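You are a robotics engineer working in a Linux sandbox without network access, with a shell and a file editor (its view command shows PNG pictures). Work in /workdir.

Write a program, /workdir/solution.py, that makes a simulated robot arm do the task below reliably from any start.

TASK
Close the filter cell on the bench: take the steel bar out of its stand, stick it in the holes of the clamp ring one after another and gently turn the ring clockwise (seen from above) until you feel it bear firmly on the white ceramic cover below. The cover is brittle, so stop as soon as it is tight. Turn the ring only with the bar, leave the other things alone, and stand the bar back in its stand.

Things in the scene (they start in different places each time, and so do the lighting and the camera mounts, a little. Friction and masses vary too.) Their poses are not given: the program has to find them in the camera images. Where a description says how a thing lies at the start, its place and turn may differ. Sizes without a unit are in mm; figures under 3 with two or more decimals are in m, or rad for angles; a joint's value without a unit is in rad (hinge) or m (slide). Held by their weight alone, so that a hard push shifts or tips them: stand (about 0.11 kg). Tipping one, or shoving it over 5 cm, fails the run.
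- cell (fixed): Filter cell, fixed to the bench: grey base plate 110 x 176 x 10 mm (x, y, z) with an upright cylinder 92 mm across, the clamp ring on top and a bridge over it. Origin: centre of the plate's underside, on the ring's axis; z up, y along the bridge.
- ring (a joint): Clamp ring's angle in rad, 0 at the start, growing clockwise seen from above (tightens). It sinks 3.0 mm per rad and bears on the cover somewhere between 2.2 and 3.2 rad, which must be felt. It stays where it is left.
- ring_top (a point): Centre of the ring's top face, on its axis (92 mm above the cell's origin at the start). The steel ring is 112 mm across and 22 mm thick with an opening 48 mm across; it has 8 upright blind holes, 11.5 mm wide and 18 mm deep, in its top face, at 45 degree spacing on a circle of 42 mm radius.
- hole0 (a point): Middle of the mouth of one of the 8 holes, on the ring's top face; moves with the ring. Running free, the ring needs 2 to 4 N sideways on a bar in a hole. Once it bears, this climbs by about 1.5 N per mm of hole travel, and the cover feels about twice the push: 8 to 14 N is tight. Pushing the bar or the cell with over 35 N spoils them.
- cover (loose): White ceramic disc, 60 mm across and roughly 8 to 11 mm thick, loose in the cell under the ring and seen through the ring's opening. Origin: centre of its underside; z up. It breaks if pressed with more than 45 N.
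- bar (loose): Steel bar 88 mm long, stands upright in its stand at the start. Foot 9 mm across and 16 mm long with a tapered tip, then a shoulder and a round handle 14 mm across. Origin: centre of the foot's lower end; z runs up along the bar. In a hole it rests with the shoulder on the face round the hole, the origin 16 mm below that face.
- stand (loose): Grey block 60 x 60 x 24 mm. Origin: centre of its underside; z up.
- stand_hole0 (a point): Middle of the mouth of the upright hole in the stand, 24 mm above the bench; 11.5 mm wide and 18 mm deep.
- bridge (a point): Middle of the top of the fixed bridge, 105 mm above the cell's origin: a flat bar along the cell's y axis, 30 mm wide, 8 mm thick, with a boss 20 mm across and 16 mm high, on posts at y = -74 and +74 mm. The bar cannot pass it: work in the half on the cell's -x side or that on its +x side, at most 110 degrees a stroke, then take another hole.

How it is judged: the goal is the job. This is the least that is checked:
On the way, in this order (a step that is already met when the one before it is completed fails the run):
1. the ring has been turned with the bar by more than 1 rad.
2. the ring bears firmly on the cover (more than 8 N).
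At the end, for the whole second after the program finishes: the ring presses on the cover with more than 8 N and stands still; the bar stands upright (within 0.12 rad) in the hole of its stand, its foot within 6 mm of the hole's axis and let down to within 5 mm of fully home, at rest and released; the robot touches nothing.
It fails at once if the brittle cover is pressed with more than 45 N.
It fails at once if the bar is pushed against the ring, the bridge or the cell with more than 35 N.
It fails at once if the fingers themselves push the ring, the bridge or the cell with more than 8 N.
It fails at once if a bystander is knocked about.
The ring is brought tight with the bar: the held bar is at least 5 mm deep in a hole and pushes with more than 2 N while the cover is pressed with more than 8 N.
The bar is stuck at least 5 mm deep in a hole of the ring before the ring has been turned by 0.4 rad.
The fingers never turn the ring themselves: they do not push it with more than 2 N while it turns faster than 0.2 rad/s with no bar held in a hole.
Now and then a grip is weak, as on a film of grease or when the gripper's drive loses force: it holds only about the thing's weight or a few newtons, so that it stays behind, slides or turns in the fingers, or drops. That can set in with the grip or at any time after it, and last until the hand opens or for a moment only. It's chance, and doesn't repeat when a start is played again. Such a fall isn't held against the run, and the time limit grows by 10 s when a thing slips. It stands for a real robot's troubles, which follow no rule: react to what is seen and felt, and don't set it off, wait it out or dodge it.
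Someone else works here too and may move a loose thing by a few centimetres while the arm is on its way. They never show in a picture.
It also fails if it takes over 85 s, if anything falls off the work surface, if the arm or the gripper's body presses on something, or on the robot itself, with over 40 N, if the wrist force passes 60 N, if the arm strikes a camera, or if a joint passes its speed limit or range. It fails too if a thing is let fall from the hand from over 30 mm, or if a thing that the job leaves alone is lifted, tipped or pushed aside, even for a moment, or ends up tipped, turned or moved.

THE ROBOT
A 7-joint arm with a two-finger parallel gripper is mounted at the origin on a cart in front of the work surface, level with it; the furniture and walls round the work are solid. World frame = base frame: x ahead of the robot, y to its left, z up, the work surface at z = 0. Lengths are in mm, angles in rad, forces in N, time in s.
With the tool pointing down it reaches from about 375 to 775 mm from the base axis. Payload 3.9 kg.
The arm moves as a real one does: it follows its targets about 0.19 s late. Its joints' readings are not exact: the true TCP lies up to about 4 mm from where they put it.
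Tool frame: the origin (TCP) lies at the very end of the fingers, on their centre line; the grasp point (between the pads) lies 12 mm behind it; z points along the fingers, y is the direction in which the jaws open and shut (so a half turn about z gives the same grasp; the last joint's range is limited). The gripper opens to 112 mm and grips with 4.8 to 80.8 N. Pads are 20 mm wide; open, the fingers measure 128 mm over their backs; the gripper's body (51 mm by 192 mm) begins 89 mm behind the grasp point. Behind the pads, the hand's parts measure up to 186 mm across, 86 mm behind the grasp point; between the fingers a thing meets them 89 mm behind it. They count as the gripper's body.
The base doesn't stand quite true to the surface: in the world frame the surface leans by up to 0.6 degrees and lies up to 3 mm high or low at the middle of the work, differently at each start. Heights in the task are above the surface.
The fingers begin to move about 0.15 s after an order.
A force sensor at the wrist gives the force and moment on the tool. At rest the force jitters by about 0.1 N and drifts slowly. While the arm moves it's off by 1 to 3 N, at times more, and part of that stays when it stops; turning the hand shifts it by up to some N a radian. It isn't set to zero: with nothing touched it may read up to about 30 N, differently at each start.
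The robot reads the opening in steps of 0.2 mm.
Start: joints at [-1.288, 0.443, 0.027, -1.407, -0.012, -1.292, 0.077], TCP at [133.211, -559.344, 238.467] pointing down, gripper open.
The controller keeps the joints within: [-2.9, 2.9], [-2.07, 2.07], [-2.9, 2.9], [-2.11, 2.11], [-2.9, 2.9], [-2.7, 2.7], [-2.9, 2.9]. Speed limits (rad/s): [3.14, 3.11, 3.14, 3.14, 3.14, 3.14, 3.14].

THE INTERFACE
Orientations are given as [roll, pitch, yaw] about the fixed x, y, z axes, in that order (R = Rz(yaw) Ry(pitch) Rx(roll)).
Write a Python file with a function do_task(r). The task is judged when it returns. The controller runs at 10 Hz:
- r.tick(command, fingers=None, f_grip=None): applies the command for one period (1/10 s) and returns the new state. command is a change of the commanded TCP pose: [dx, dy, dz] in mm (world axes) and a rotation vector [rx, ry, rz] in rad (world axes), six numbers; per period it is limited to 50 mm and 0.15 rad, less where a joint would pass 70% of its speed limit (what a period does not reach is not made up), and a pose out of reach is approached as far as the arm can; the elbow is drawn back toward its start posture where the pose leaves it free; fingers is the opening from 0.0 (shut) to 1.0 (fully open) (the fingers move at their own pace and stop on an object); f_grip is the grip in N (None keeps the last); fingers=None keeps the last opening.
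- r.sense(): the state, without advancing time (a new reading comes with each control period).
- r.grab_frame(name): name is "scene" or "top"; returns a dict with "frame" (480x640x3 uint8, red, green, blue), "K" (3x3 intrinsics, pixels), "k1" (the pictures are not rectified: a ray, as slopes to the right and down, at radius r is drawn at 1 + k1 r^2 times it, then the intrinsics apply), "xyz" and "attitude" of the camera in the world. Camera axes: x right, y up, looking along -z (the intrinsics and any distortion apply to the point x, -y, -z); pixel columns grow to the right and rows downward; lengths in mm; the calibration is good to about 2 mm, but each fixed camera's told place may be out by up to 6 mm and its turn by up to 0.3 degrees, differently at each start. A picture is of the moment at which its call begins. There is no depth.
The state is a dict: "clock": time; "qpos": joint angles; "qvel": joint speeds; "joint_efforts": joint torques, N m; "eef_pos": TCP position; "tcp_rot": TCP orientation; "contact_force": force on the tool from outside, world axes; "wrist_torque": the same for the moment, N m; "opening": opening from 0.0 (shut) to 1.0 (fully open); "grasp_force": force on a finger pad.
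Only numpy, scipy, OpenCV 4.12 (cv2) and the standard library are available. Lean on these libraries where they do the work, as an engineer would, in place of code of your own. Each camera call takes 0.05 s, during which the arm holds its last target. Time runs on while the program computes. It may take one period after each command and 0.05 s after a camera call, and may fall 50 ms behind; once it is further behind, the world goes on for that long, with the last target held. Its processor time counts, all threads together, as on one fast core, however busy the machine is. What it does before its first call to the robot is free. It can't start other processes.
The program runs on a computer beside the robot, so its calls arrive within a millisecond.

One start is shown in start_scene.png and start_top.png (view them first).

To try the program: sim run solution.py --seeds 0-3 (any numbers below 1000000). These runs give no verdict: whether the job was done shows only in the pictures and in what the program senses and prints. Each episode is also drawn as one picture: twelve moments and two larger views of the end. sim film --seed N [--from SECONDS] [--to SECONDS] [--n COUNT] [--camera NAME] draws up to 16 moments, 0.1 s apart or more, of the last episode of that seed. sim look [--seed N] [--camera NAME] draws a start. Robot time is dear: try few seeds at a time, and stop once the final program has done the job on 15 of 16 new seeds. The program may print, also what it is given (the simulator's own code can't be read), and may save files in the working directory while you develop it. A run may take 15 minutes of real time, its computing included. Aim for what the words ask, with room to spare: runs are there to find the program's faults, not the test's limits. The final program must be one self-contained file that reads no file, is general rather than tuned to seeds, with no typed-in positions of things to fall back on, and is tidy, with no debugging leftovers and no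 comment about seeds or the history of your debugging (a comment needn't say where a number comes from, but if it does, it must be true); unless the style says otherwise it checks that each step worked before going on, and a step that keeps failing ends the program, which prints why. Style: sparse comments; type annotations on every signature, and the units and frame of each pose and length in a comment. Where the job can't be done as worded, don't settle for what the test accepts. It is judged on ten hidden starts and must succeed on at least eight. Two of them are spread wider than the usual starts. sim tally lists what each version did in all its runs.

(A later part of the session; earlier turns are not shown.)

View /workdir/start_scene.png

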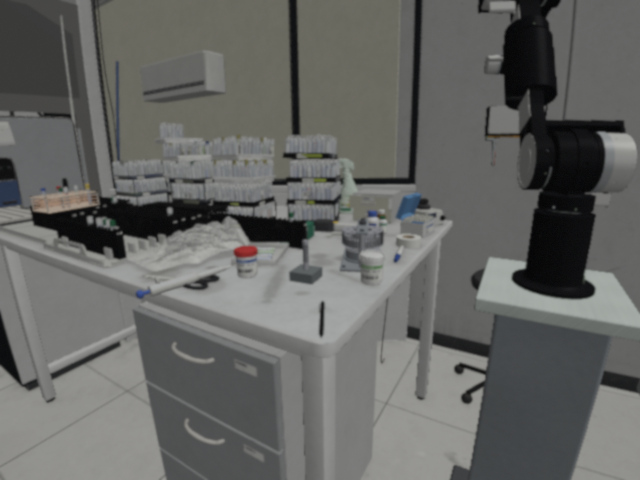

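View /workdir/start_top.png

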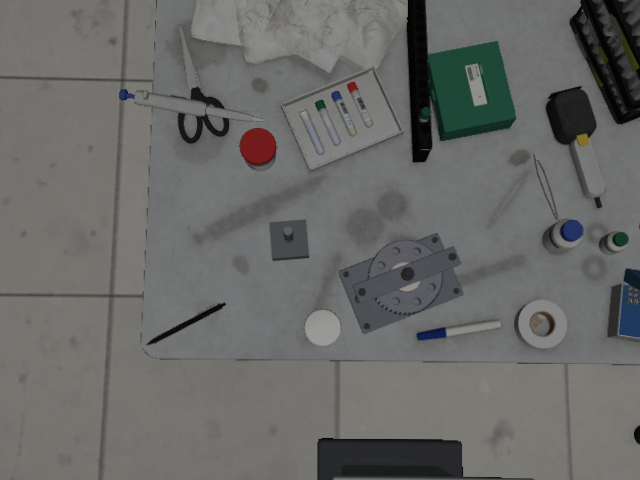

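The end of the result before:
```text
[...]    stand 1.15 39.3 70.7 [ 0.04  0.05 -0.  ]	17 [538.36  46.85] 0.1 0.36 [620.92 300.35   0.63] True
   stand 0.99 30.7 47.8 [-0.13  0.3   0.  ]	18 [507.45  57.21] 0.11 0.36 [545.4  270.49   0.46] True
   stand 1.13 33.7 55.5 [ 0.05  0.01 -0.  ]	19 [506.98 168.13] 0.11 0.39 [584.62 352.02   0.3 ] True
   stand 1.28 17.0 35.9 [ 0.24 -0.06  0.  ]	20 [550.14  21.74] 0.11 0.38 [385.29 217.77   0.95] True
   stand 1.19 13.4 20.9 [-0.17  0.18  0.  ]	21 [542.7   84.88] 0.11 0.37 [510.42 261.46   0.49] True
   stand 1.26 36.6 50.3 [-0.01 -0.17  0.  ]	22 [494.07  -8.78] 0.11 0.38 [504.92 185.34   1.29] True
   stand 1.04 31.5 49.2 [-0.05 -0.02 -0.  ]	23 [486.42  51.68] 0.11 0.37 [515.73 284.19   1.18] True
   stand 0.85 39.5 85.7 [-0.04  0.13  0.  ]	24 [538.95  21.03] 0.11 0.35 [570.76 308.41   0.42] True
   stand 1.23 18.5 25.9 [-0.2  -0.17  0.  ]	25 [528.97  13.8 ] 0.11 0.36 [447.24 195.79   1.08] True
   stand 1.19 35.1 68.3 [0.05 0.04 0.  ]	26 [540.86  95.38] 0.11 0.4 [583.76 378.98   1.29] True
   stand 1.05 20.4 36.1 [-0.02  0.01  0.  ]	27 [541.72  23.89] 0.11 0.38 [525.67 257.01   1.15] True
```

```bash
cd /workdir; cat vis.py > ex2.py; cat >> ex2.py <<'E'

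import pickle,time
def do_task(r):
    np.set_printoptions(suppress=True,precision=2,linewidth=200)
    s=r.sense(); log=[]; shots=[]; tag=['']
    P=s['eef_pos'].copy(); R=Rotation.from_euler('xyz',s['tcp_rot']); 
    def down(y): return Rotation.from_euler('xyz',[np.pi,0,y])
    def step(p=None,Rn=None,**k):
        nonlocal P,R,s
        p=P if p is None else p; Rn=R if Rn is None else Rn
        s=r.tick(np.r_[p-P,(Rn*R.inv()).as_rotvec()],**k); P,R=np.array(p),Rn; log.append((tag[0],P.copy(),s)); return s
    def hold(n,**k):
        F=[step(**k)['contact_force'] for _ in range(n)]; return np.mean(F[-3:],0)
    def go(p,yaw,T,n=6,**k):
        P0,R0=P.copy(),R; dr=(down(yaw)*R.inv()).as_rotvec()
        for u in np.linspace(0,1,int(T*10)+1)[1:]:
            u=u*u*(3-2*u); step(P0+(np.array(p)-P0)*u,Rotation.from_rotvec(dr*u)*R0,**k)
        if n: return hold(n)
    sight=[]
    def shot():
        d={'s':r.sense(),'top':r.grab_frame('top'),'scene':r.grab_frame('scene')}; shots.append(d); v=View(d['top'])
        sight.extend(find_caps(v,d['s']['eef_pos'],Rotation.from_euler('xyz',d['s']['tcp_rot']).as_matrix())); return v
    try:
        v0=shot(); o,cy=find_cell(v0); st,_=find_stand(v0,SEARCH_LO,SEARCH_HI); print(o,cy,st)
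        go([450,-250,240],-0.5,1.8,0,fingers=0.4)
        go([o[0]-50,o[1]+30,160],0.2,1.3);shot()
        az=np.arctan2(st[1],st[0])+.3
        go([st[0],st[1],125],az,1.5);shot()
        e=camera_error(v0,sight); print('err',e[:3],e[3:]*1000)
        v0.correct(e); o,cy=find_cell(v0); st,_=find_stand(v0,st[:2]-30,st[:2]+30); print(o,cy,st)
        ph=find_holes(v0,o,cy,92)
        tag[0]='grasp'
        go([st[0],st[1],61],az,1.0,5); shot(); hold(10,fingers=0.0,f_grip=40)
        F0=hold(3); tag[0]='press'
        for i in range(30):
            step(P-[0,0,.25])
            if s['contact_force'][2]-F0[2]>7: break
        hold(6); go([st[0],st[1],61],az,.4,4); tag[0]='lift'
        go([st[0],st[1],90],az,1.0,4); go([st[0],st[1],190],az,1.0,0)
        b=cy+wrap(ph-cy,np.pi/4)+np.pi/4; h=o+42*unit(b)
        tag[0]='carry'
        go(h+190*UP,b,2.0,0); go(h+(92+37+16+8)*UP,b,.8,6); shot(); F0=hold(3); tag[0]='insert'
        for i in range(90):
            step(P-[0,0,.4])
            if s['contact_force'][2]-F0[2]>5: break
        hold(6)
        if P[2]<92+37+6:
            go(P+2*UP,b,.3,4); tag[0]='turn'; z=P[2]; F0=hold(3)
            for i in range(55):
                a=b-0.03*(i+1); step(o+42*unit(a)+UP*(z-3*.03*i),down(a))
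                if np.linalg.norm(s['contact_force']-F0)>18: break
            hold(6); shot()
    finally:
        pickle.dump((log,shots),open('/workdir/d/ex2.pkl','wb'))
E
sim run ex2.py --seeds 1; python3 - <<'E'
import pickle,numpy as np
np.set_printoptions(suppress=True,precision=2,linewidth=200)
log,S=pickle.load(open('d/ex2.pkl','rb'))
last=None
for k,(t,P,s) in enumerate(log):
    if not t or t=='carry': continue
    if t!=last: F0=log[k-1][2]['contact_force'];M0=log[k-1][2]['wrist_torque'];last=t
    y=s['tcp_rot'][2]; R=np.array([[np.cos(y),np.sin(y),0],[-np.sin(y),np.cos(y),0],[0,0,1]])
    print(t,round(s['clock'],1),P,(s['eef_pos']-P),R@(s['contact_force']-F0),R@(s['wrist_torque']-M0),round(s['opening']*112,1),round(s['grasp_force'],1))
E
```

```text
seed 1: ran (33.12 s, 0.62 s of it while the program computed)
  peaks (forces smoothed over 0.04 s; joint_speed as a share of its limit): {'wrist_N': 29.31, 'joint_speed': 0.17}
  printed:
       cap -1 [-16.24 -10.11] 0.02
       cap 1 [-16. -16.] 0.0
       stand 1.13 37.5 56.4 [-0.02  0.05  0.  ]
    [526.74   8.75   0.  ] 0.029049985136492876 [530.34 329.95   1.29]
       cap -1 [-3.61  3.93] 0.28
       cap 1 [-4.18  4.99] 0.62
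       cap -1 [-2.33  2.72] 0.48
       cap 1 [-2.35  3.76] 0.66
    err [ 1.88 -2.42  4.1 ] [-2.34 -1.92  4.58]
       stand 1.13 36.0 55.5 [-0.03  0.01  0.  ]
    [532.93   3.7    0.  ] 0.03408185467474098 [534.91 325.85   1.3 ]
       cap -1 [2.56 6.83] 0.52
       cap 1 [-2.43  3.52] 0.66
       cap -1 [-3.64  3.27] 0.58
       cap 1 [-3.47  5.3 ] 0.4
       cap -1 [ -7.16 -12.4 ] 0.05
       cap 1 [-4.46  4.64] 0.51
seed 1 drawn, picture: /workdir/pics/film_30_1.png
1 run
grasp 6.8 [530.47 329.83 123.21] [-0.19 -0.31  2.43] [ 0.31 -0.24 -0.14] [-0.   -0.02  0.01] 44.8 0.0
grasp 6.9 [530.82 329.52 118.34] [-0.94 -0.46  6.53] [0.22 0.19 0.01] [-0.   -0.01  0.01] 44.8 0.0
grasp 7.0 [531.33 329.06 111.18] [-1.1  -0.44 11.37] [ 0.01 -0.61  0.33] [ 0.    0.01 -0.  ] 44.8 0.0
grasp 7.1 [531.95 328.5  102.47] [ 0.4   1.11 15.93] [0.29 0.7  0.65] [0.   0.   0.01] 44.8 0.0
grasp 7.2 [532.62 327.9   93.  ] [ 0.84  1.79 18.51] [ 0.55 -0.34 -0.02] [ 0.01 -0.02 -0.  ] 44.8 0.0
grasp 7.3 [533.3  327.29  83.53] [-0.14  1.37 18.63] [-0.65 -0.5   0.25] [ 0.   -0.01 -0.  ] 44.8 0.0
grasp 7.4 [533.92 326.74  74.82] [-0.62  1.06 17.69] [-0.11 -0.38 -0.16] [ 0.   -0.    0.01] 44.8 0.0
grasp 7.5 [534.43 326.28  67.66] [-0.77  0.76 15.61] [-0.1  -0.23  0.38] [-0.   -0.01  0.01] 44.8 0.0
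grasp 7.6 [534.78 325.97  62.79] [-0.74  0.46 12.19] [-0.18 -0.13 -0.78] [-0.   -0.01  0.  ] 44.8 0.0
grasp 7.7 [534.91 325.85  61.  ] [-0.54  0.07  7.45] [ 0.28 -0.59  0.25] [-0.01 -0.02  0.  ] 44.8 0.0
grasp 7.8 [534.91 325.85  61.  ] [-0.33 -0.28  3.32] [-0.03 -0.11  0.6 ] [-0.   -0.01  0.  ] 44.8 0.0
grasp 7.9 [534.91 325.85  61.  ] [-0.23 -0.42  1.47] [-0.19 -0.41  0.04] [-0.01 -0.01  0.  ] 44.8 0.0
grasp 8.0 [534.91 325.85  61.  ] [-0.57 -0.66  0.69] [ 0.27 -0.53  0.47] [-0.01 -0.02  0.01] 44.8 0.0
grasp 8.1 [534.91 325.85  61.  ] [-1.08 -1.04  0.19] [ 0.2  -0.46  0.44] [ 0.   -0.02  0.  ] 44.8 0.0
grasp 8.2 [534.91 325.85  61.  ] [-1.73 -1.45 -0.34] [ 0.56 -0.34 -0.18] [ 0.   -0.01  0.  ] 44.8 0.0
grasp 8.4 [534.91 325.85  61.  ] [-1.02 -1.05 -0.  ] [ 0.23 -0.4   0.42] [-0.01 -0.02  0.01] 44.8 0.0
grasp 8.5 [534.91 325.85  61.  ] [-0.61 -0.67  0.3 ] [ 0.02 -0.1   0.27] [ 0.01 -0.01 -0.01] 42.1 0.0
grasp 8.6 [534.91 325.85  61.  ] [-0.33 -0.59  0.47] [ 0.15 -0.2   0.05] [-0. -0. -0.] 31.3 0.0
grasp 8.7 [534.91 325.85  61.  ] [-0.18 -0.55  0.53] [ 0.05 -0.21  0.  ] [ 0.   -0.02  0.  ] 18.9 0.0
grasp 8.8 [534.91 325.85  61.  ] [-0.17 -0.47  0.52] [-0.1  -0.23  0.04] [0.01 0.   0.  ] 13.0 39.9
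grasp 8.9 [534.91 325.85  61.  ] [-0.13 -0.49  0.5 ] [-0.15  0.   -0.33] [0.02 0.06 0.  ] 13.0 39.9
grasp 9.0 [534.91 325.85  61.  ] [-0.12 -0.45  0.51] [ 0.12 -0.25 -0.74] [ 0.01 -0.01  0.01] 13.0 39.9
grasp 9.1 [534.91 325.85  61.  ] [-0.08 -0.35  0.56] [ 0.07 -0.31 -0.67] [-0.01 -0.01  0.01] 13.0 39.9
grasp 9.2 [534.91 325.85  61.  ] [-0.04 -0.39  0.56] [ 0.15 -0.34 -0.58] [ 0.01 -0.01  0.  ] 13.0 39.9
grasp 9.3 [534.91 325.85  61.  ] [-0.02 -0.36  0.6 ] [ 0.14 -0.13 -0.73] [ 0.   -0.01  0.01] 13.0 39.9
grasp 9.4 [534.91 325.85  61.  ] [ 0.   -0.37  0.61] [ 0.16 -0.21 -0.64] [-0.   -0.01  0.  ] 13.0 39.9
grasp 9.5 [534.91 325.85  61.  ] [ 0.04 -0.37  0.62] [ 0.14 -0.24 -0.61] [ 0.   -0.01  0.01] 13.0 39.9
grasp 9.6 [534.91 325.85  61.  ] [ 0.05 -0.35  0.66] [ 0.22 -0.2  -0.58] [ 0.01 -0.01  0.01] 13.0 39.9
press 9.7 [534.91 325.85  60.75] [ 0.07 -0.31  0.89] [-0.04 -0.19 -0.01] [-0.01 -0.01 -0.01] 13.0 39.9
press 9.8 [534.91 325.85  60.5 ] [ 0.01 -0.37  1.04] [-0.07 -0.08  0.05] [-0.01 -0.   -0.01] 13.0 39.9
press 9.9 [534.91 325.85  60.25] [ 0.   -0.35  1.2 ] [-0.48  0.18  1.6 ] [ 0.05  0.04 -0.01] 13.0 39.9
press 10.0 [534.91 325.85  60.  ] [ 0.08 -0.31  1.45] [-1.02  0.74  3.79] [ 0.16  0.23 -0.01] 13.0 39.9
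press 10.1 [534.91 325.85  59.75] [ 0.1  -0.27  1.62] [-1.56  0.89  6.13] [ 0.25  0.34 -0.  ] 13.0 39.9
press 10.2 [534.91 325.85  59.5 ] [ 0.16 -0.2   1.85] [-1.7   1.    7.91] [ 0.32  0.42 -0.01] 13.0 39.9
press 10.3 [534.91 325.85  59.5 ] [ 0.18 -0.23  1.81] [-2.08  1.18  9.32] [ 0.37  0.49 -0.  ] 13.0 39.9
press 10.4 [534.91 325.85  59.5 ] [ 0.2  -0.21  1.8 ] [-1.99  1.41  9.72] [ 0.38  0.52 -0.01] 13.0 39.9
press 10.5 [534.91 325.85  59.5 ] [ 0.24 -0.21  1.82] [-2.26  1.31 10.08] [ 0.4   0.53 -0.01] 13.0 39.9
press 10.6 [534.91 325.85  59.5 ] [ 0.19 -0.15  1.82] [-2.03  1.4  10.02] [ 0.4   0.54 -0.01] 13.0 39.9
press 10.7 [534.91 325.85  59.5 ] [ 0.2  -0.19  1.8 ] [-2.37  1.49 10.  ] [ 0.41  0.55 -0.01] 13.0 39.9
press 10.8 [534.91 325.85  59.5 ] [ 0.19 -0.16  1.78] [-2.27  1.45 10.03] [ 0.42  0.56 -0.01] 13.0 39.9
press 10.9 [534.91 325.85  59.73] [ 0.24 -0.17  1.58] [-2.36  1.41  9.9 ] [ 0.41  0.58 -0.  ] 13.0 39.9
press 11.0 [534.91 325.85  60.25] [ 0.22 -0.16  1.06] [-2.37  1.36  9.1 ] [ 0.39  0.59 -0.01] 13.0 39.9
press 11.1 [534.91 325.85  60.77] [ 0.23 -0.19  0.59] [-2.32  1.06  7.02] [ 0.33  0.57 -0.01] 13.0 39.9
press 11.2 [534.91 325.85  61.  ] [ 0.21 -0.18  0.41] [-2.1   0.86  5.02] [ 0.28  0.54 -0.  ] 13.0 39.9
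press 11.3 [534.91 325.85  61.  ] [ 0.2 -0.2  0.4] [-2.28  0.82  4.03] [0.27 0.57 0.  ] 13.0 39.9
press 11.4 [534.91 325.85  61.  ] [ 0.26 -0.13  0.41] [-2.33  0.74  3.48] [ 0.26  0.59 -0.01] 13.0 39.9
press 11.5 [534.91 325.85  61.  ] [ 0.41 -0.11  0.45] [-1.82  0.21  2.65] [ 0.16  0.43 -0.  ] 13.0 39.9
press 11.6 [534.91 325.85  61.  ] [ 0.51 -0.06  0.47] [-1.3   0.22  1.53] [ 0.09  0.27 -0.  ] 13.0 39.9
lift 11.7 [534.91 325.85  61.81] [ 0.59 -0.   -0.33] [ 0.64 -0.68 -1.27] [-0.08 -0.19 -0.01] 13.0 39.9
lift 11.8 [534.91 325.85  64.02] [ 0.69  0.17 -2.34] [ 0.66 -0.41 -2.13] [-0.06 -0.15 -0.01] 13.0 39.9
lift 11.9 [534.91 325.85  67.26] [ 0.39  0.   -5.11] [ 1.22 -0.4  -1.75] [-0.11 -0.27 -0.01] 13.0 39.9
lift 12.0 [534.91 325.85  71.21] [-0.29 -0.53 -8.34] [ 1.33 -1.17 -1.91] [-0.1  -0.28  0.  ] 13.0 39.9
lift 12.1 [534.91 325.85  75.5 ] [ -1.04  -0.97 -11.16] [ 1.43 -0.49 -2.54] [-0.1  -0.27 -0.  ] 13.0 39.9
lift 12.2 [534.91 325.85  79.79] [ -0.88  -0.89 -10.86] [ 1.65 -0.58 -1.39] [-0.1  -0.28  0.  ] 13.0 39.9
lift 12.3 [534.91 325.85  83.74] [-0.34 -0.59 -8.99] [ 1.07 -0.77 -1.98] [-0.11 -0.27 -0.02] 13.0 39.9
lift 12.4 [534.91 325.85  86.98] [-0.03 -0.42 -6.96] [ 0.83 -0.46 -0.96] [-0.1  -0.28  0.  ] 13.0 39.9
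lift 12.5 [534.91 325.85  89.19] [ 0.09 -0.34 -4.92] [ 1.18  0.05 -0.58] [-0.1  -0.28  0.  ] 13.0 39.9
lift 12.6 [534.91 325.85  90.  ] [ 0.13 -0.32 -2.56] [ 1.53 -0.44 -1.21] [-0.1  -0.27 -0.01] 13.0 39.9
lift 12.7 [534.91 325.85  90.  ] [ 0.12 -0.3  -0.63] [ 0.9  -0.23 -1.13] [-0.09 -0.27 -0.  ] 13.0 39.9
lift 12.8 [534.91 325.85  90.  ] [ 0.08 -0.33  0.21] [ 1.31 -0.3  -1.61] [-0.1  -0.26 -0.  ] 13.0 39.9
lift 12.9 [534.91 325.85  90.  ] [ 0.02 -0.37  0.42] [ 1.23 -0.24 -1.54] [-0.1  -0.28 -0.  ] 13.0 39.9
lift 13.0 [534.91 325.85  90.  ] [ 0.   -0.35  0.56] [ 1.1  -0.46 -1.73] [-0.1  -0.27 -0.01] 13.0 39.9
lift 13.1 [534.91 325.85  92.8 ] [-0.   -0.37 -2.11] [ 1.4  -0.36 -1.72] [-0.11 -0.28 -0.01] 13.0 39.9
lift 13.2 [534.91 325.85 100.4 ] [-0.24 -0.48 -8.74] [ 1.28 -0.87 -1.78] [-0.09 -0.27 -0.  ] 13.0 39.9
lift 13.3 [534.91 325.85 111.6 ] [ -0.32  -0.56 -15.65] [ 2.1  -0.35 -2.33] [-0.1  -0.29  0.  ] 13.0 39.9
lift 13.4 [534.91 325.85 125.2 ] [ -0.13  -0.53 -21.08] [ 0.76 -0.47 -2.46] [-0.1  -0.28 -0.  ] 13.0 39.9
lift 13.5 [534.91 325.85 140.  ] [  0.1   -0.55 -24.5 ] [ 1.18 -0.53 -2.29] [-0.1  -0.28 -0.  ] 13.0 39.9
lift 13.6 [534.91 325.85 154.8 ] [  0.39  -0.72 -25.77] [ 0.68 -0.35 -2.14] [-0.1  -0.28 -0.01] 13.0 39.9
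lift 13.7 [534.91 325.85 168.4 ] [  0.6   -0.94 -24.95] [ 0.75 -0.22 -2.37] [-0.1  -0.27 -0.  ] 13.0 39.9
lift 13.8 [534.91 325.85 179.6 ] [  0.77  -1.26 -21.96] [ 1.07 -1.78 -2.47] [-0.11 -0.28  0.  ] 13.0 39.9
lift 13.9 [534.91 325.85 187.2 ] [  0.6   -0.88 -16.84] [ 0.98 -0.42 -1.22] [-0.1  -0.25 -0.  ] 13.0 39.9
lift 14.0 [534.91 325.85 190.  ] [-0.11  0.45 -9.74] [ 1.   -0.81 -1.74] [-0.09 -0.28 -0.01] 13.0 39.9
insert 17.9 [561.57  34.42 152.6 ] [-0.05 -0.36  0.63] [ 0.31 -0.13  0.21] [-0.    0.01 -0.  ] 13.0 39.9
insert 18.0 [561.57  34.42 152.2 ] [-0.04 -0.36  0.88] [0.03 0.06 0.17] [0. 0. 0.] 13.0 39.9
insert 18.1 [561.57  34.42 151.8 ] [-0.02 -0.36  1.06] [ 0.1  -0.25  0.22] [-0.  0. -0.] 13.0 39.9
insert 18.2 [561.57  34.42 151.4 ] [ 0.   -0.36  1.24] [ 0.01 -0.19  0.43] [-0.01  0.   -0.  ] 13.0 39.9
insert 18.3 [561.57  34.42 151.  ] [ 0.02 -0.38  1.39] [-0.02 -0.17  0.21] [-0.01  0.   -0.01] 13.0 39.9
insert 18.4 [561.57  34.42 150.6 ] [ 0.08 -0.33  1.59] [-0.24 -0.11  0.28] [-0.  0. -0.] 13.0 39.9
insert 18.5 [561.57  34.42 150.2 ] [ 0.08 -0.34  1.74] [-0.15 -0.09  0.34] [-0.    0.01 -0.  ] 13.0 39.9
insert 18.6 [561.57  34.42 149.8 ] [ 0.13 -0.34  1.93] [ 0.13 -0.14  0.16] [-0.    0.01  0.  ] 13.0 39.9
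insert 18.7 [561.57  34.42 149.4 ] [ 0.18 -0.33  2.14] [-0.12 -0.29  0.16] [-0.    0.01 -0.01] 13.0 39.9
insert 18.8 [561.57  34.42 149.  ] [ 0.23 -0.32  2.14] [-0.29 -0.28  0.1 ] [-0.    0.01 -0.01] 13.0 39.9
insert 18.9 [561.57  34.42 148.6 ] [ 0.09 -0.38  1.65] [-0.31 -0.41  0.2 ] [-0.    0.02 -0.01] 13.0 39.9
insert 19.0 [561.57  34.42 148.2 ] [ 0.02 -0.38  1.4 ] [-0.25 -0.43  0.14] [-0.01 -0.   -0.01] 13.0 39.9
insert 19.1 [561.57  34.42 147.8 ] [ 0.03 -0.34  1.38] [-0.37 -0.35 -0.04] [-0.    0.01 -0.01] 13.0 39.9
insert 19.2 [561.57  34.42 147.4 ] [ 0.03 -0.35  1.38] [-0.29 -0.55  0.23] [-0.01  0.01 -0.01] 13.0 39.9
insert 19.3 [561.57  34.42 147.  ] [ 0.02 -0.34  1.37] [-0.04 -0.64  0.1 ] [-0.01  0.   -0.01] 13.0 39.9
insert 19.4 [561.57  34.42 146.6 ] [ 0.06 -0.34  1.4 ] [-0.04 -0.54 -0.03] [ 0.    0.01 -0.01] 13.0 39.9
insert 19.5 [561.57  34.42 146.2 ] [ 0.04 -0.38  1.39] [-0.18 -0.5   0.15] [ 0.    0.   -0.01] 13.0 39.9
insert 19.6 [561.57  34.42 145.8 ] [ 0.01 -0.37  1.38] [-0.23 -0.28  0.11] [-0.01  0.01 -0.  ] 13.0 39.9
insert 19.7 [561.57  34.42 145.4 ] [ 0.04 -0.34  1.4 ] [-0.35 -0.1   0.23] [-0.01  0.01 -0.01] 13.0 39.9
insert 19.8 [561.57  34.42 145.  ] [-0.   -0.37  1.38] [-0.26 -0.39  0.06] [-0.01  0.01 -0.  ] 13.0 39.9
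insert 19.9 [561.57  34.42 144.6 ] [ 0.04 -0.37  1.4 ] [-0.3  -0.38  0.15] [-0.    0.   -0.01] 13.0 39.9
insert 20.0 [561.57  34.42 144.2 ] [ 0.02 -0.36  1.38] [-0.25 -0.25 -0.02] [-0.01  0.01 -0.  ] 13.0 39.9
insert 20.1 [561.57  34.42 143.8 ] [ 0.02 -0.37  1.4 ] [-0.21 -0.03 -0.02] [ 0.01  0.01 -0.01] 13.0 39.9
insert 20.2 [561.57  34.42 143.4 ] [ 0.03 -0.36  1.37] [-0.11  0.04  0.09] [-0.    0.    0.01] 13.0 39.9
insert 20.3 [561.57  34.42 143.  ] [ 0.04 -0.34  1.39] [-0.24 -0.17 -0.21] [-0.    0.01 -0.01] 13.0 39.9
insert 20.4 [561.57  34.42 142.6 ] [ 0.03 -0.36  1.4 ] [ 0.14 -0.2  -0.27] [ 0.    0.01 -0.01] 13.0 39.9
insert 20.5 [561.57  34.42 142.2 ] [ 0.01 -0.37  1.37] [-0.11 -0.15 -0.01] [-0.01  0.   -0.  ] 13.0 39.9
insert 20.6 [561.57  34.42 141.8 ] [ 0.04 -0.37  1.4 ] [-0.42 -0.38 -0.04] [-0.01 -0.   -0.01] 13.0 39.9
insert 20.7 [561.57  34.42 141.4 ] [ 0.05 -0.34  1.4 ] [-0.31 -0.48  0.24] [-0.01  0.01 -0.01] 13.0 39.9
insert 20.8 [561.57  34.42 141.  ] [ 0.05 -0.38  1.4 ] [-0.42 -0.45  0.16] [-0.01  0.01 -0.01] 13.0 39.9
insert 20.9 [561.57  34.42 140.6 ] [ 0.03 -0.37  1.38] [-0.52 -0.26 -0.08] [0. 0. 0.] 13.0 39.9
insert 21.0 [561.57  34.42 140.2 ] [ 0.03 -0.39  1.4 ] [-0.26 -0.42  0.19] [-0.01 -0.   -0.01] 13.0 39.9
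insert 21.1 [561.57  34.42 139.8 ] [ 0.04 -0.38  1.4 ] [-0.23 -0.39  0.05] [-0.01  0.01 -0.02] 13.0 39.9
insert 21.2 [561.57  34.42 139.4 ] [ 0.04 -0.35  1.39] [-0.17 -0.53  0.08] [-0.01  0.   -0.01] 13.0 39.9
insert 21.3 [561.57  34.42 139.  ] [ 0.01 -0.39  1.37] [-0.32 -0.3   0.21] [-0.01  0.   -0.  ] 13.0 39.9
insert 21.4 [561.57  34.42 138.6 ] [ 0.01 -0.36  1.4 ] [ 0.02 -0.3   0.31] [-0.    0.   -0.01] 13.0 39.9
insert 21.5 [561.57  34.42 138.2 ] [ 0.02 -0.37  1.38] [-0.13 -0.06  0.13] [-0.01  0.   -0.  ] 13.0 39.9
insert 21.6 [561.57  34.42 137.8 ] [ 0.02 -0.39  1.38] [-0.11 -0.13  0.26] [-0.    0.01  0.01] 13.0 39.9
insert 21.7 [561.57  34.42 137.4 ] [ 0.03 -0.38  1.37] [-0.14 -0.24  0.28] [-0.01  0.01  0.01] 13.0 39.9
insert 21.8 [561.57  34.42 137.  ] [ 0.01 -0.38  1.39] [ 0.24 -0.31  0.4 ] [-0.01 -0.   -0.  ] 13.0 39.9
insert 21.9 [561.57  34.42 136.6 ] [ 0.02 -0.37  1.39] [-0.1  -0.03  0.33] [-0. -0.  0.] 13.0 39.9
insert 22.0 [561.57  34.42 136.2 ] [ 0.05 -0.35  1.41] [-0.15 -0.03 -0.09] [ 0.    0.01 -0.02] 13.0 39.9
insert 22.1 [561.57  34.42 135.8 ] [ 0.03 -0.38  1.39] [ 0.12 -0.12 -0.02] [-0.01 -0.   -0.  ] 13.0 39.9
insert 22.2 [561.57  34.42 135.4 ] [ 0.03 -0.36  1.39] [ 0.01 -0.15  0.2 ] [0. 0. 0.] 13.0 39.9
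insert 22.3 [561.57  34.42 135.  ] [ 0.05 -0.35  1.42] [-0.14 -0.48  0.18] [-0.01  0.   -0.  ] 13.0 39.9
insert 22.4 [561.57  34.42 134.6 ] [ 0.03 -0.38  1.39] [-0.08 -0.17  0.16] [-0.01  0.   -0.  ] 13.0 39.9
insert 22.5 [561.57  34.42 134.2 ] [ 0.04 -0.35  1.39] [-0.23 -0.24  0.33] [-0.01  0.   -0.01] 13.0 39.9
insert 22.6 [561.57  34.42 133.8 ] [ 0.05 -0.38  1.39] [ 0.07 -0.1   0.37] [-0.01 -0.   -0.  ] 13.0 39.9
insert 22.7 [561.57  34.42 133.4 ] [ 0.03 -0.34  1.39] [-0.12 -0.07  0.24] [-0.01  0.01 -0.01] 13.0 39.9
insert 22.8 [561.57  34.42 133.  ] [ 0.04 -0.37  1.4 ] [ 0.04 -0.27  0.38] [-0.01 -0.   -0.01] 13.0 39.9
insert 22.9 [561.57  34.42 132.6 ] [ 0.03 -0.36  1.39] [ 0.26 -0.2   0.3 ] [ 0.   -0.   -0.01] 13.0 39.9
insert 23.0 [561.57  34.42 132.2 ] [ 0.04 -0.37  1.38] [0.31 0.02 0.31] [-0.01 -0.    0.  ] 13.0 39.9
insert 23.1 [561.57  34.42 131.8 ] [ 0.04 -0.35  1.4 ] [0.16 0.03 0.23] [ 0.  0. -0.] 13.0 39.9
insert 23.2 [561.57  34.42 131.4 ] [ 0.03 -0.37  1.39] [ 0.29 -0.36  0.25] [0. 0. 0.] 13.0 39.9
insert 23.3 [561.57  34.42 131.  ] [ 0.05 -0.38  1.38] [ 0.03 -0.08  0.3 ] [-0.01 -0.    0.  ] 13.0 39.9
insert 23.4 [561.57  34.42 130.6 ] [ 0.02 -0.35  1.4 ] [ 0.18 -0.13  0.32] [-0.01  0.01 -0.  ] 13.0 39.9
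insert 23.5 [561.57  34.42 130.2 ] [ 0.02 -0.39  1.38] [ 0.24 -0.29  0.15] [-0.  0.  0.] 13.0 39.9
insert 23.6 [561.57  34.42 129.8 ] [ 0.03 -0.34  1.38] [ 0.14 -0.17  0.35] [-0.01 -0.    0.01] 13.0 39.9
insert 23.7 [561.57  34.42 129.4 ] [ 0.03 -0.36  1.38] [-0.01 -0.17  0.05] [-0.01  0.01 -0.01] 13.0 39.9
insert 23.8 [561.57  34.42 129.  ] [ 0.02 -0.33  1.38] [-0.03 -0.3   0.32] [-0.01 -0.   -0.01] 13.0 39.9
insert 23.9 [561.57  34.42 128.6 ] [ 0.01 -0.38  1.37] [-0.07 -0.31  0.09] [-0.01  0.01 -0.  ] 13.0 39.9
insert 24.0 [561.57  34.42 128.2 ] [ 0.01 -0.36  1.38] [ 0.33 -0.06 -0.07] [-0. -0. -0.] 13.0 39.9
insert 24.1 [561.57  34.42 127.8 ] [ 0.05 -0.36  1.49] [-0.04  0.18  2.62] [ 0.13  0.03 -0.01] 13.0 39.9
insert 24.2 [561.57  34.42 127.4 ] [ 0.11 -0.34  1.82] [-0.39  1.18  4.54] [0.31 0.15 0.  ] 13.0 39.9
insert 24.3 [561.57  34.42 127.  ] [ 0.21 -0.33  2.11] [-0.9   1.29  9.09] [ 0.43  0.19 -0.01] 13.0 39.9
insert 24.4 [561.57  34.42 127.  ] [ 0.23 -0.31  2.01] [-0.82  1.9  10.76] [ 0.52  0.26 -0.  ] 13.3 39.9
insert 24.5 [561.57  34.42 127.  ] [ 0.26 -0.3   1.98] [-0.86  2.15 11.47] [ 0.56  0.28 -0.  ] 13.3 39.9
insert 24.6 [561.57  34.42 127.  ] [ 0.25 -0.34  1.95] [-1.01  2.09 11.83] [ 0.57  0.28 -0.  ] 13.3 39.9
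insert 24.7 [561.57  34.42 127.  ] [ 0.28 -0.31  1.99] [-0.86  2.22 12.07] [ 0.58  0.29 -0.  ] 13.3 39.9
insert 24.8 [561.57  34.42 127.  ] [ 0.27 -0.35  1.96] [-1.03  2.18 12.16] [ 0.59  0.29 -0.  ] 13.3 39.9
insert 24.9 [561.57  34.42 127.  ] [ 0.31 -0.33  1.97] [-0.99  2.22 12.17] [ 0.59  0.3  -0.  ] 13.3 39.9
insert 25.0 [561.57  34.42 127.52] [ 0.3  -0.33  1.45] [-1.05  2.04 12.15] [0.59 0.3  0.  ] 13.3 39.9
insert 25.1 [561.57  34.42 128.48] [ 0.27 -0.3   0.47] [-1.12  2.11 12.16] [ 0.58  0.3  -0.  ] 13.3 39.9
insert 25.2 [561.57  34.42 129.  ] [ 0.29 -0.32 -0.04] [-0.92  2.18 12.02] [0.59 0.29 0.  ] 13.3 39.9
insert 25.3 [561.57  34.42 129.  ] [ 0.31 -0.33 -0.03] [-0.9   2.05 12.18] [0.58 0.3  0.01] 13.3 39.9
insert 25.4 [561.57  34.42 129.  ] [ 0.28 -0.34 -0.03] [-1.12  2.31 12.11] [ 0.58  0.3  -0.  ] 13.3 39.9
insert 25.5 [561.57  34.42 129.  ] [ 0.28 -0.34 -0.05] [-1.05  2.21 12.15] [0.59 0.29 0.  ] 13.3 39.9
insert 25.6 [561.57  34.42 129.  ] [ 0.27 -0.33 -0.04] [-0.9   2.19 12.08] [ 0.58  0.3  -0.  ] 13.3 39.9
turn 25.7 [561.57  34.42 129.  ] [ 0.27 -0.33 -0.05] [-0.03  0.1  -0.  ] [ 0.01 -0.01 -0.  ] 13.3 39.9
turn 25.8 [561.57  34.42 129.  ] [ 0.29 -0.33 -0.03] [-0.14 -0.07  0.05] [ 0.   -0.01  0.01] 13.3 39.9
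turn 25.9 [561.57  34.42 129.  ] [ 0.3  -0.34 -0.05] [-0.07 -0.11  0.01] [ 0.01 -0.    0.01] 13.3 39.9
turn 26.0 [562.48  33.54 129.  ] [-0.63  0.53 -0.02] [-0.17 -0.05  0.02] [ 0.01 -0.    0.  ] 13.3 39.9
turn 26.1 [563.36  32.64 128.91] [-1.49  1.43  0.05] [-0.35 -0.5  -0.29] [-0.04  0.01  0.03] 13.3 39.9
turn 26.2 [564.22  31.72 128.82] [-2.06  2.05  0.02] [0.46 1.24 2.31] [ 0.36 -0.03  0.03] 13.3 40.0
turn 26.3 [565.04  30.77 128.73] [-1.53  1.21  0.02] [2.72 0.74 0.6 ] [ 0.35 -0.57 -0.02] 13.3 40.0
turn 26.4 [565.84  29.79 128.64] [-1.08  0.55 -0.04] [1.97 1.31 0.22] [ 0.42 -0.69 -0.03] 13.3 40.0
turn 26.5 [566.61  28.79 128.55] [-0.96  0.43 -0.06] [2.94 1.06 0.37] [ 0.45 -0.74 -0.04] 13.3 40.0
turn 26.6 [567.35  27.77 128.46] [-0.93  0.49 -0.05] [2.86 1.47 0.16] [ 0.48 -0.72 -0.03] 13.3 40.0
turn 26.7 [568.05  26.73 128.37] [-0.93  0.51 -0.09] [2.28 1.76 0.63] [ 0.49 -0.69 -0.04] 13.3 40.0
turn 26.8 [568.73  25.66 128.28] [-0.86  0.55 -0.06] [2.08 1.25 0.67] [ 0.51 -0.68 -0.04] 13.3 40.0
turn 26.9 [569.37  24.58 128.19] [-0.81  0.55 -0.08] [2.48 1.74 0.82] [ 0.53 -0.66 -0.04] 13.3 40.0
turn 27.0 [569.98  23.48 128.1 ] [-0.75  0.57 -0.1 ] [2.78 1.57 0.88] [ 0.55 -0.64 -0.03] 13.3 40.0
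turn 27.1 [570.56  22.36 128.01] [-0.75  0.58 -0.12] [2.1  1.28 1.  ] [ 0.57 -0.62 -0.05] 13.3 40.0
turn 27.2 [571.1   21.22 127.92] [-0.65  0.6  -0.1 ] [2.56 1.27 0.79] [ 0.58 -0.59 -0.04] 13.3 40.0
turn 27.3 [571.61  20.07 127.83] [-0.64  0.61 -0.11] [2.4  1.39 1.02] [ 0.59 -0.58 -0.04] 13.3 40.0
turn 27.4 [572.08  18.9  127.74] [-0.57  0.62 -0.12] [2.47 1.63 0.92] [ 0.62 -0.55 -0.04] 13.3 40.0
turn 27.5 [572.52  17.72 127.65] [-0.52  0.62 -0.12] [2.16 1.27 1.1 ] [ 0.63 -0.53 -0.04] 13.3 40.0
turn 27.6 [572.92  16.53 127.56] [-0.5   0.64 -0.14] [2.48 1.74 1.17] [ 0.65 -0.51 -0.05] 13.3 40.0
turn 27.7 [573.29  15.32 127.47] [-0.45  0.64 -0.15] [2.2  1.95 0.74] [ 0.66 -0.48 -0.03] 13.3 40.0
turn 27.8 [573.62  14.1  127.38] [-0.37  0.61 -0.13] [1.83 1.72 1.23] [ 0.69 -0.45 -0.04] 13.3 40.0
turn 27.9 [573.91  12.88 127.29] [-0.35  0.62 -0.14] [1.78 1.76 0.63] [ 0.71 -0.42 -0.04] 13.3 40.0
turn 28.0 [574.17  11.65 127.2 ] [-0.32  0.67 -0.17] [2.25 1.77 1.21] [ 0.72 -0.4  -0.04] 13.3 40.0
turn 28.1 [574.39  10.4  127.11] [-0.27  0.65 -0.14] [2.45 1.82 1.16] [ 0.74 -0.36 -0.04] 13.3 40.0
turn 28.2 [574.57   9.16 127.02] [-0.24  0.72 -0.18] [2.22 2.21 1.01] [ 0.74 -0.32 -0.05] 13.3 40.0
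turn 28.3 [574.72   7.91 126.93] [-0.2   0.82 -0.16] [2.06 1.27 1.07] [ 0.73 -0.29 -0.04] 13.3 40.0
turn 28.4 [574.82   6.65 126.84] [-0.18  0.92 -0.18] [1.65 1.18 1.18] [ 0.73 -0.26 -0.04] 13.3 40.0
turn 28.5 [574.89   5.39 126.75] [-0.11  1.08 -0.16] [2.12 1.33 1.79] [ 0.72 -0.22 -0.03] 13.3 40.0
turn 28.6 [574.93   4.13 126.66] [-0.06  1.23 -0.16] [1.38 1.36 1.22] [ 0.7  -0.17 -0.01] 13.3 40.0
turn 28.7 [574.92   2.87 126.57] [-0.01  1.42 -0.13] [1.45 1.35 1.55] [ 0.68 -0.15 -0.01] 13.3 40.0
turn 28.8 [574.88   1.61 126.48] [ 0.06  1.63 -0.11] [1.79 1.36 1.43] [ 0.65 -0.13 -0.02] 13.3 40.0
turn 28.9 [574.79   0.36 126.39] [ 0.09  1.82 -0.13] [1.4  1.01 1.44] [ 0.63 -0.13  0.  ] 13.3 40.0
turn 29.0 [574.68  -0.9  126.3 ] [ 0.17  2.09 -0.08] [2.14 1.05 1.48] [ 0.61 -0.16  0.01] 13.3 40.0
turn 29.1 [574.52  -2.15 126.21] [ 0.22  2.36 -0.06] [2.39 1.2  1.04] [ 0.58 -0.2   0.02] 13.3 39.9
turn 29.2 [574.32  -3.39 126.12] [ 0.28  2.64 -0.04] [1.61 0.95 0.94] [ 0.55 -0.28  0.01] 13.3 39.9
turn 29.3 [574.09  -4.63 126.03] [ 0.31  2.93 -0.02] [2.35 0.28 0.99] [ 0.53 -0.37  0.02] 13.3 39.9
turn 29.4 [573.82  -5.86 125.94] [0.41 3.26 0.01] [3.2  0.9  0.37] [ 0.51 -0.45  0.04] 13.3 39.9
turn 29.5 [573.52  -7.08 125.85] [0.52 3.58 0.08] [ 3.48  0.72 -0.56] [ 0.49 -0.53  0.03] 13.3 39.9
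turn 29.6 [573.18  -8.3  125.76] [0.66 4.   0.15] [ 3.99  0.72 -1.21] [ 0.55 -0.59  0.05] 13.3 39.9
turn 29.7 [572.8   -9.5  125.67] [0.89 4.51 0.23] [ 4.03  1.05 -1.94] [ 0.63 -0.64  0.03] 13.3 39.9
turn 29.8 [572.39 -10.69 125.58] [1.12 4.99 0.32] [ 3.87  1.3  -3.66] [ 0.71 -0.66  0.04] 13.3 39.9
turn 29.9 [571.94 -11.87 125.49] [1.39 5.16 0.41] [ 3.91  0.99 -4.73] [ 0.78 -0.57  0.02] 13.3 39.9
turn 30.0 [571.45 -13.03 125.4 ] [1.66 5.27 0.49] [ 3.71  1.91 -6.47] [ 0.84 -0.47  0.01] 13.3 39.9
turn 30.1 [570.93 -14.18 125.31] [1.99 5.22 0.65] [ 3.36  2.83 -7.89] [ 1.17 -0.49  0.02] 13.3 40.0
turn 30.2 [570.38 -15.31 125.22] [1.94 4.62 0.67] [  3.84   3.91 -10.18] [ 1.27 -0.54  0.02] 13.3 39.9
turn 30.3 [569.79 -16.42 125.13] [1.6  3.32 0.57] [ 3.38  3.21 -9.19] [ 1.18 -0.38 -0.  ] 13.3 39.9
turn 30.4 [569.17 -17.52 125.04] [1.35 2.44 0.48] [ 3.4   3.52 -7.55] [ 1.17 -0.26  0.01] 13.3 39.9
turn 30.5 [568.52 -18.6  124.95] [1.34 2.02 0.37] [ 2.55  2.93 -4.15] [ 1.2  -0.1  -0.01] 13.3 40.0
turn 30.6 [567.83 -19.66 124.86] [1.48 1.86 0.29] [ 2.27  2.98 -0.06] [ 1.19  0.04 -0.01] 13.3 40.0
turn 30.7 [567.12 -20.69 124.77] [1.63 1.73 0.2 ] [1.05 3.42 3.04] [ 1.17  0.18 -0.01] 13.3 40.0
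turn 30.8 [566.37 -21.71 124.68] [1.73 1.6  0.08] [1.58 2.56 6.77] [ 1.15  0.27 -0.02] 13.3 40.0
turn 30.9 [565.59 -22.7  124.59] [ 1.95  1.39 -0.04] [ 1.47  3.16 10.13] [ 1.13  0.43 -0.02] 13.3 40.0
turn 31.0 [564.79 -23.67 124.5 ] [ 2.19  1.18 -0.15] [ 0.54  2.67 14.23] [ 1.09  0.57 -0.02] 13.3 39.9
turn 31.1 [563.95 -24.61 124.41] [ 2.41  1.   -0.29] [ 0.06  3.35 18.06] [ 1.04  0.68 -0.02] 13.3 39.9
turn 31.2 [563.95 -24.61 124.41] [ 1.65  0.07 -0.35] [-0.28  3.1  16.94] [ 1.07  0.68 -0.03] 13.3 39.9
turn 31.3 [563.95 -24.61 124.41] [ 1.   -0.86 -0.39] [-1.14  3.92 14.59] [ 1.32  0.77 -0.03] 13.3 40.0
turn 31.4 [563.95 -24.61 124.41] [ 0.25 -2.37 -0.52] [-0.91  3.84 13.53] [ 1.35  0.99 -0.06] 13.3 40.0
turn 31.5 [563.95 -24.61 124.41] [-0.14 -2.56 -0.57] [ 0.39  3.05 13.71] [ 1.09  0.59 -0.05] 13.0 40.0
turn 31.6 [563.95 -24.61 124.41] [-0.08 -2.59 -0.58] [-0.2   2.97 13.86] [ 1.07  0.72 -0.05] 13.0 40.0
turn 31.7 [563.95 -24.61 124.41] [-0.09 -2.6  -0.58] [-0.1   2.76 13.91] [ 1.07  0.71 -0.04] 13.0 40.0
```

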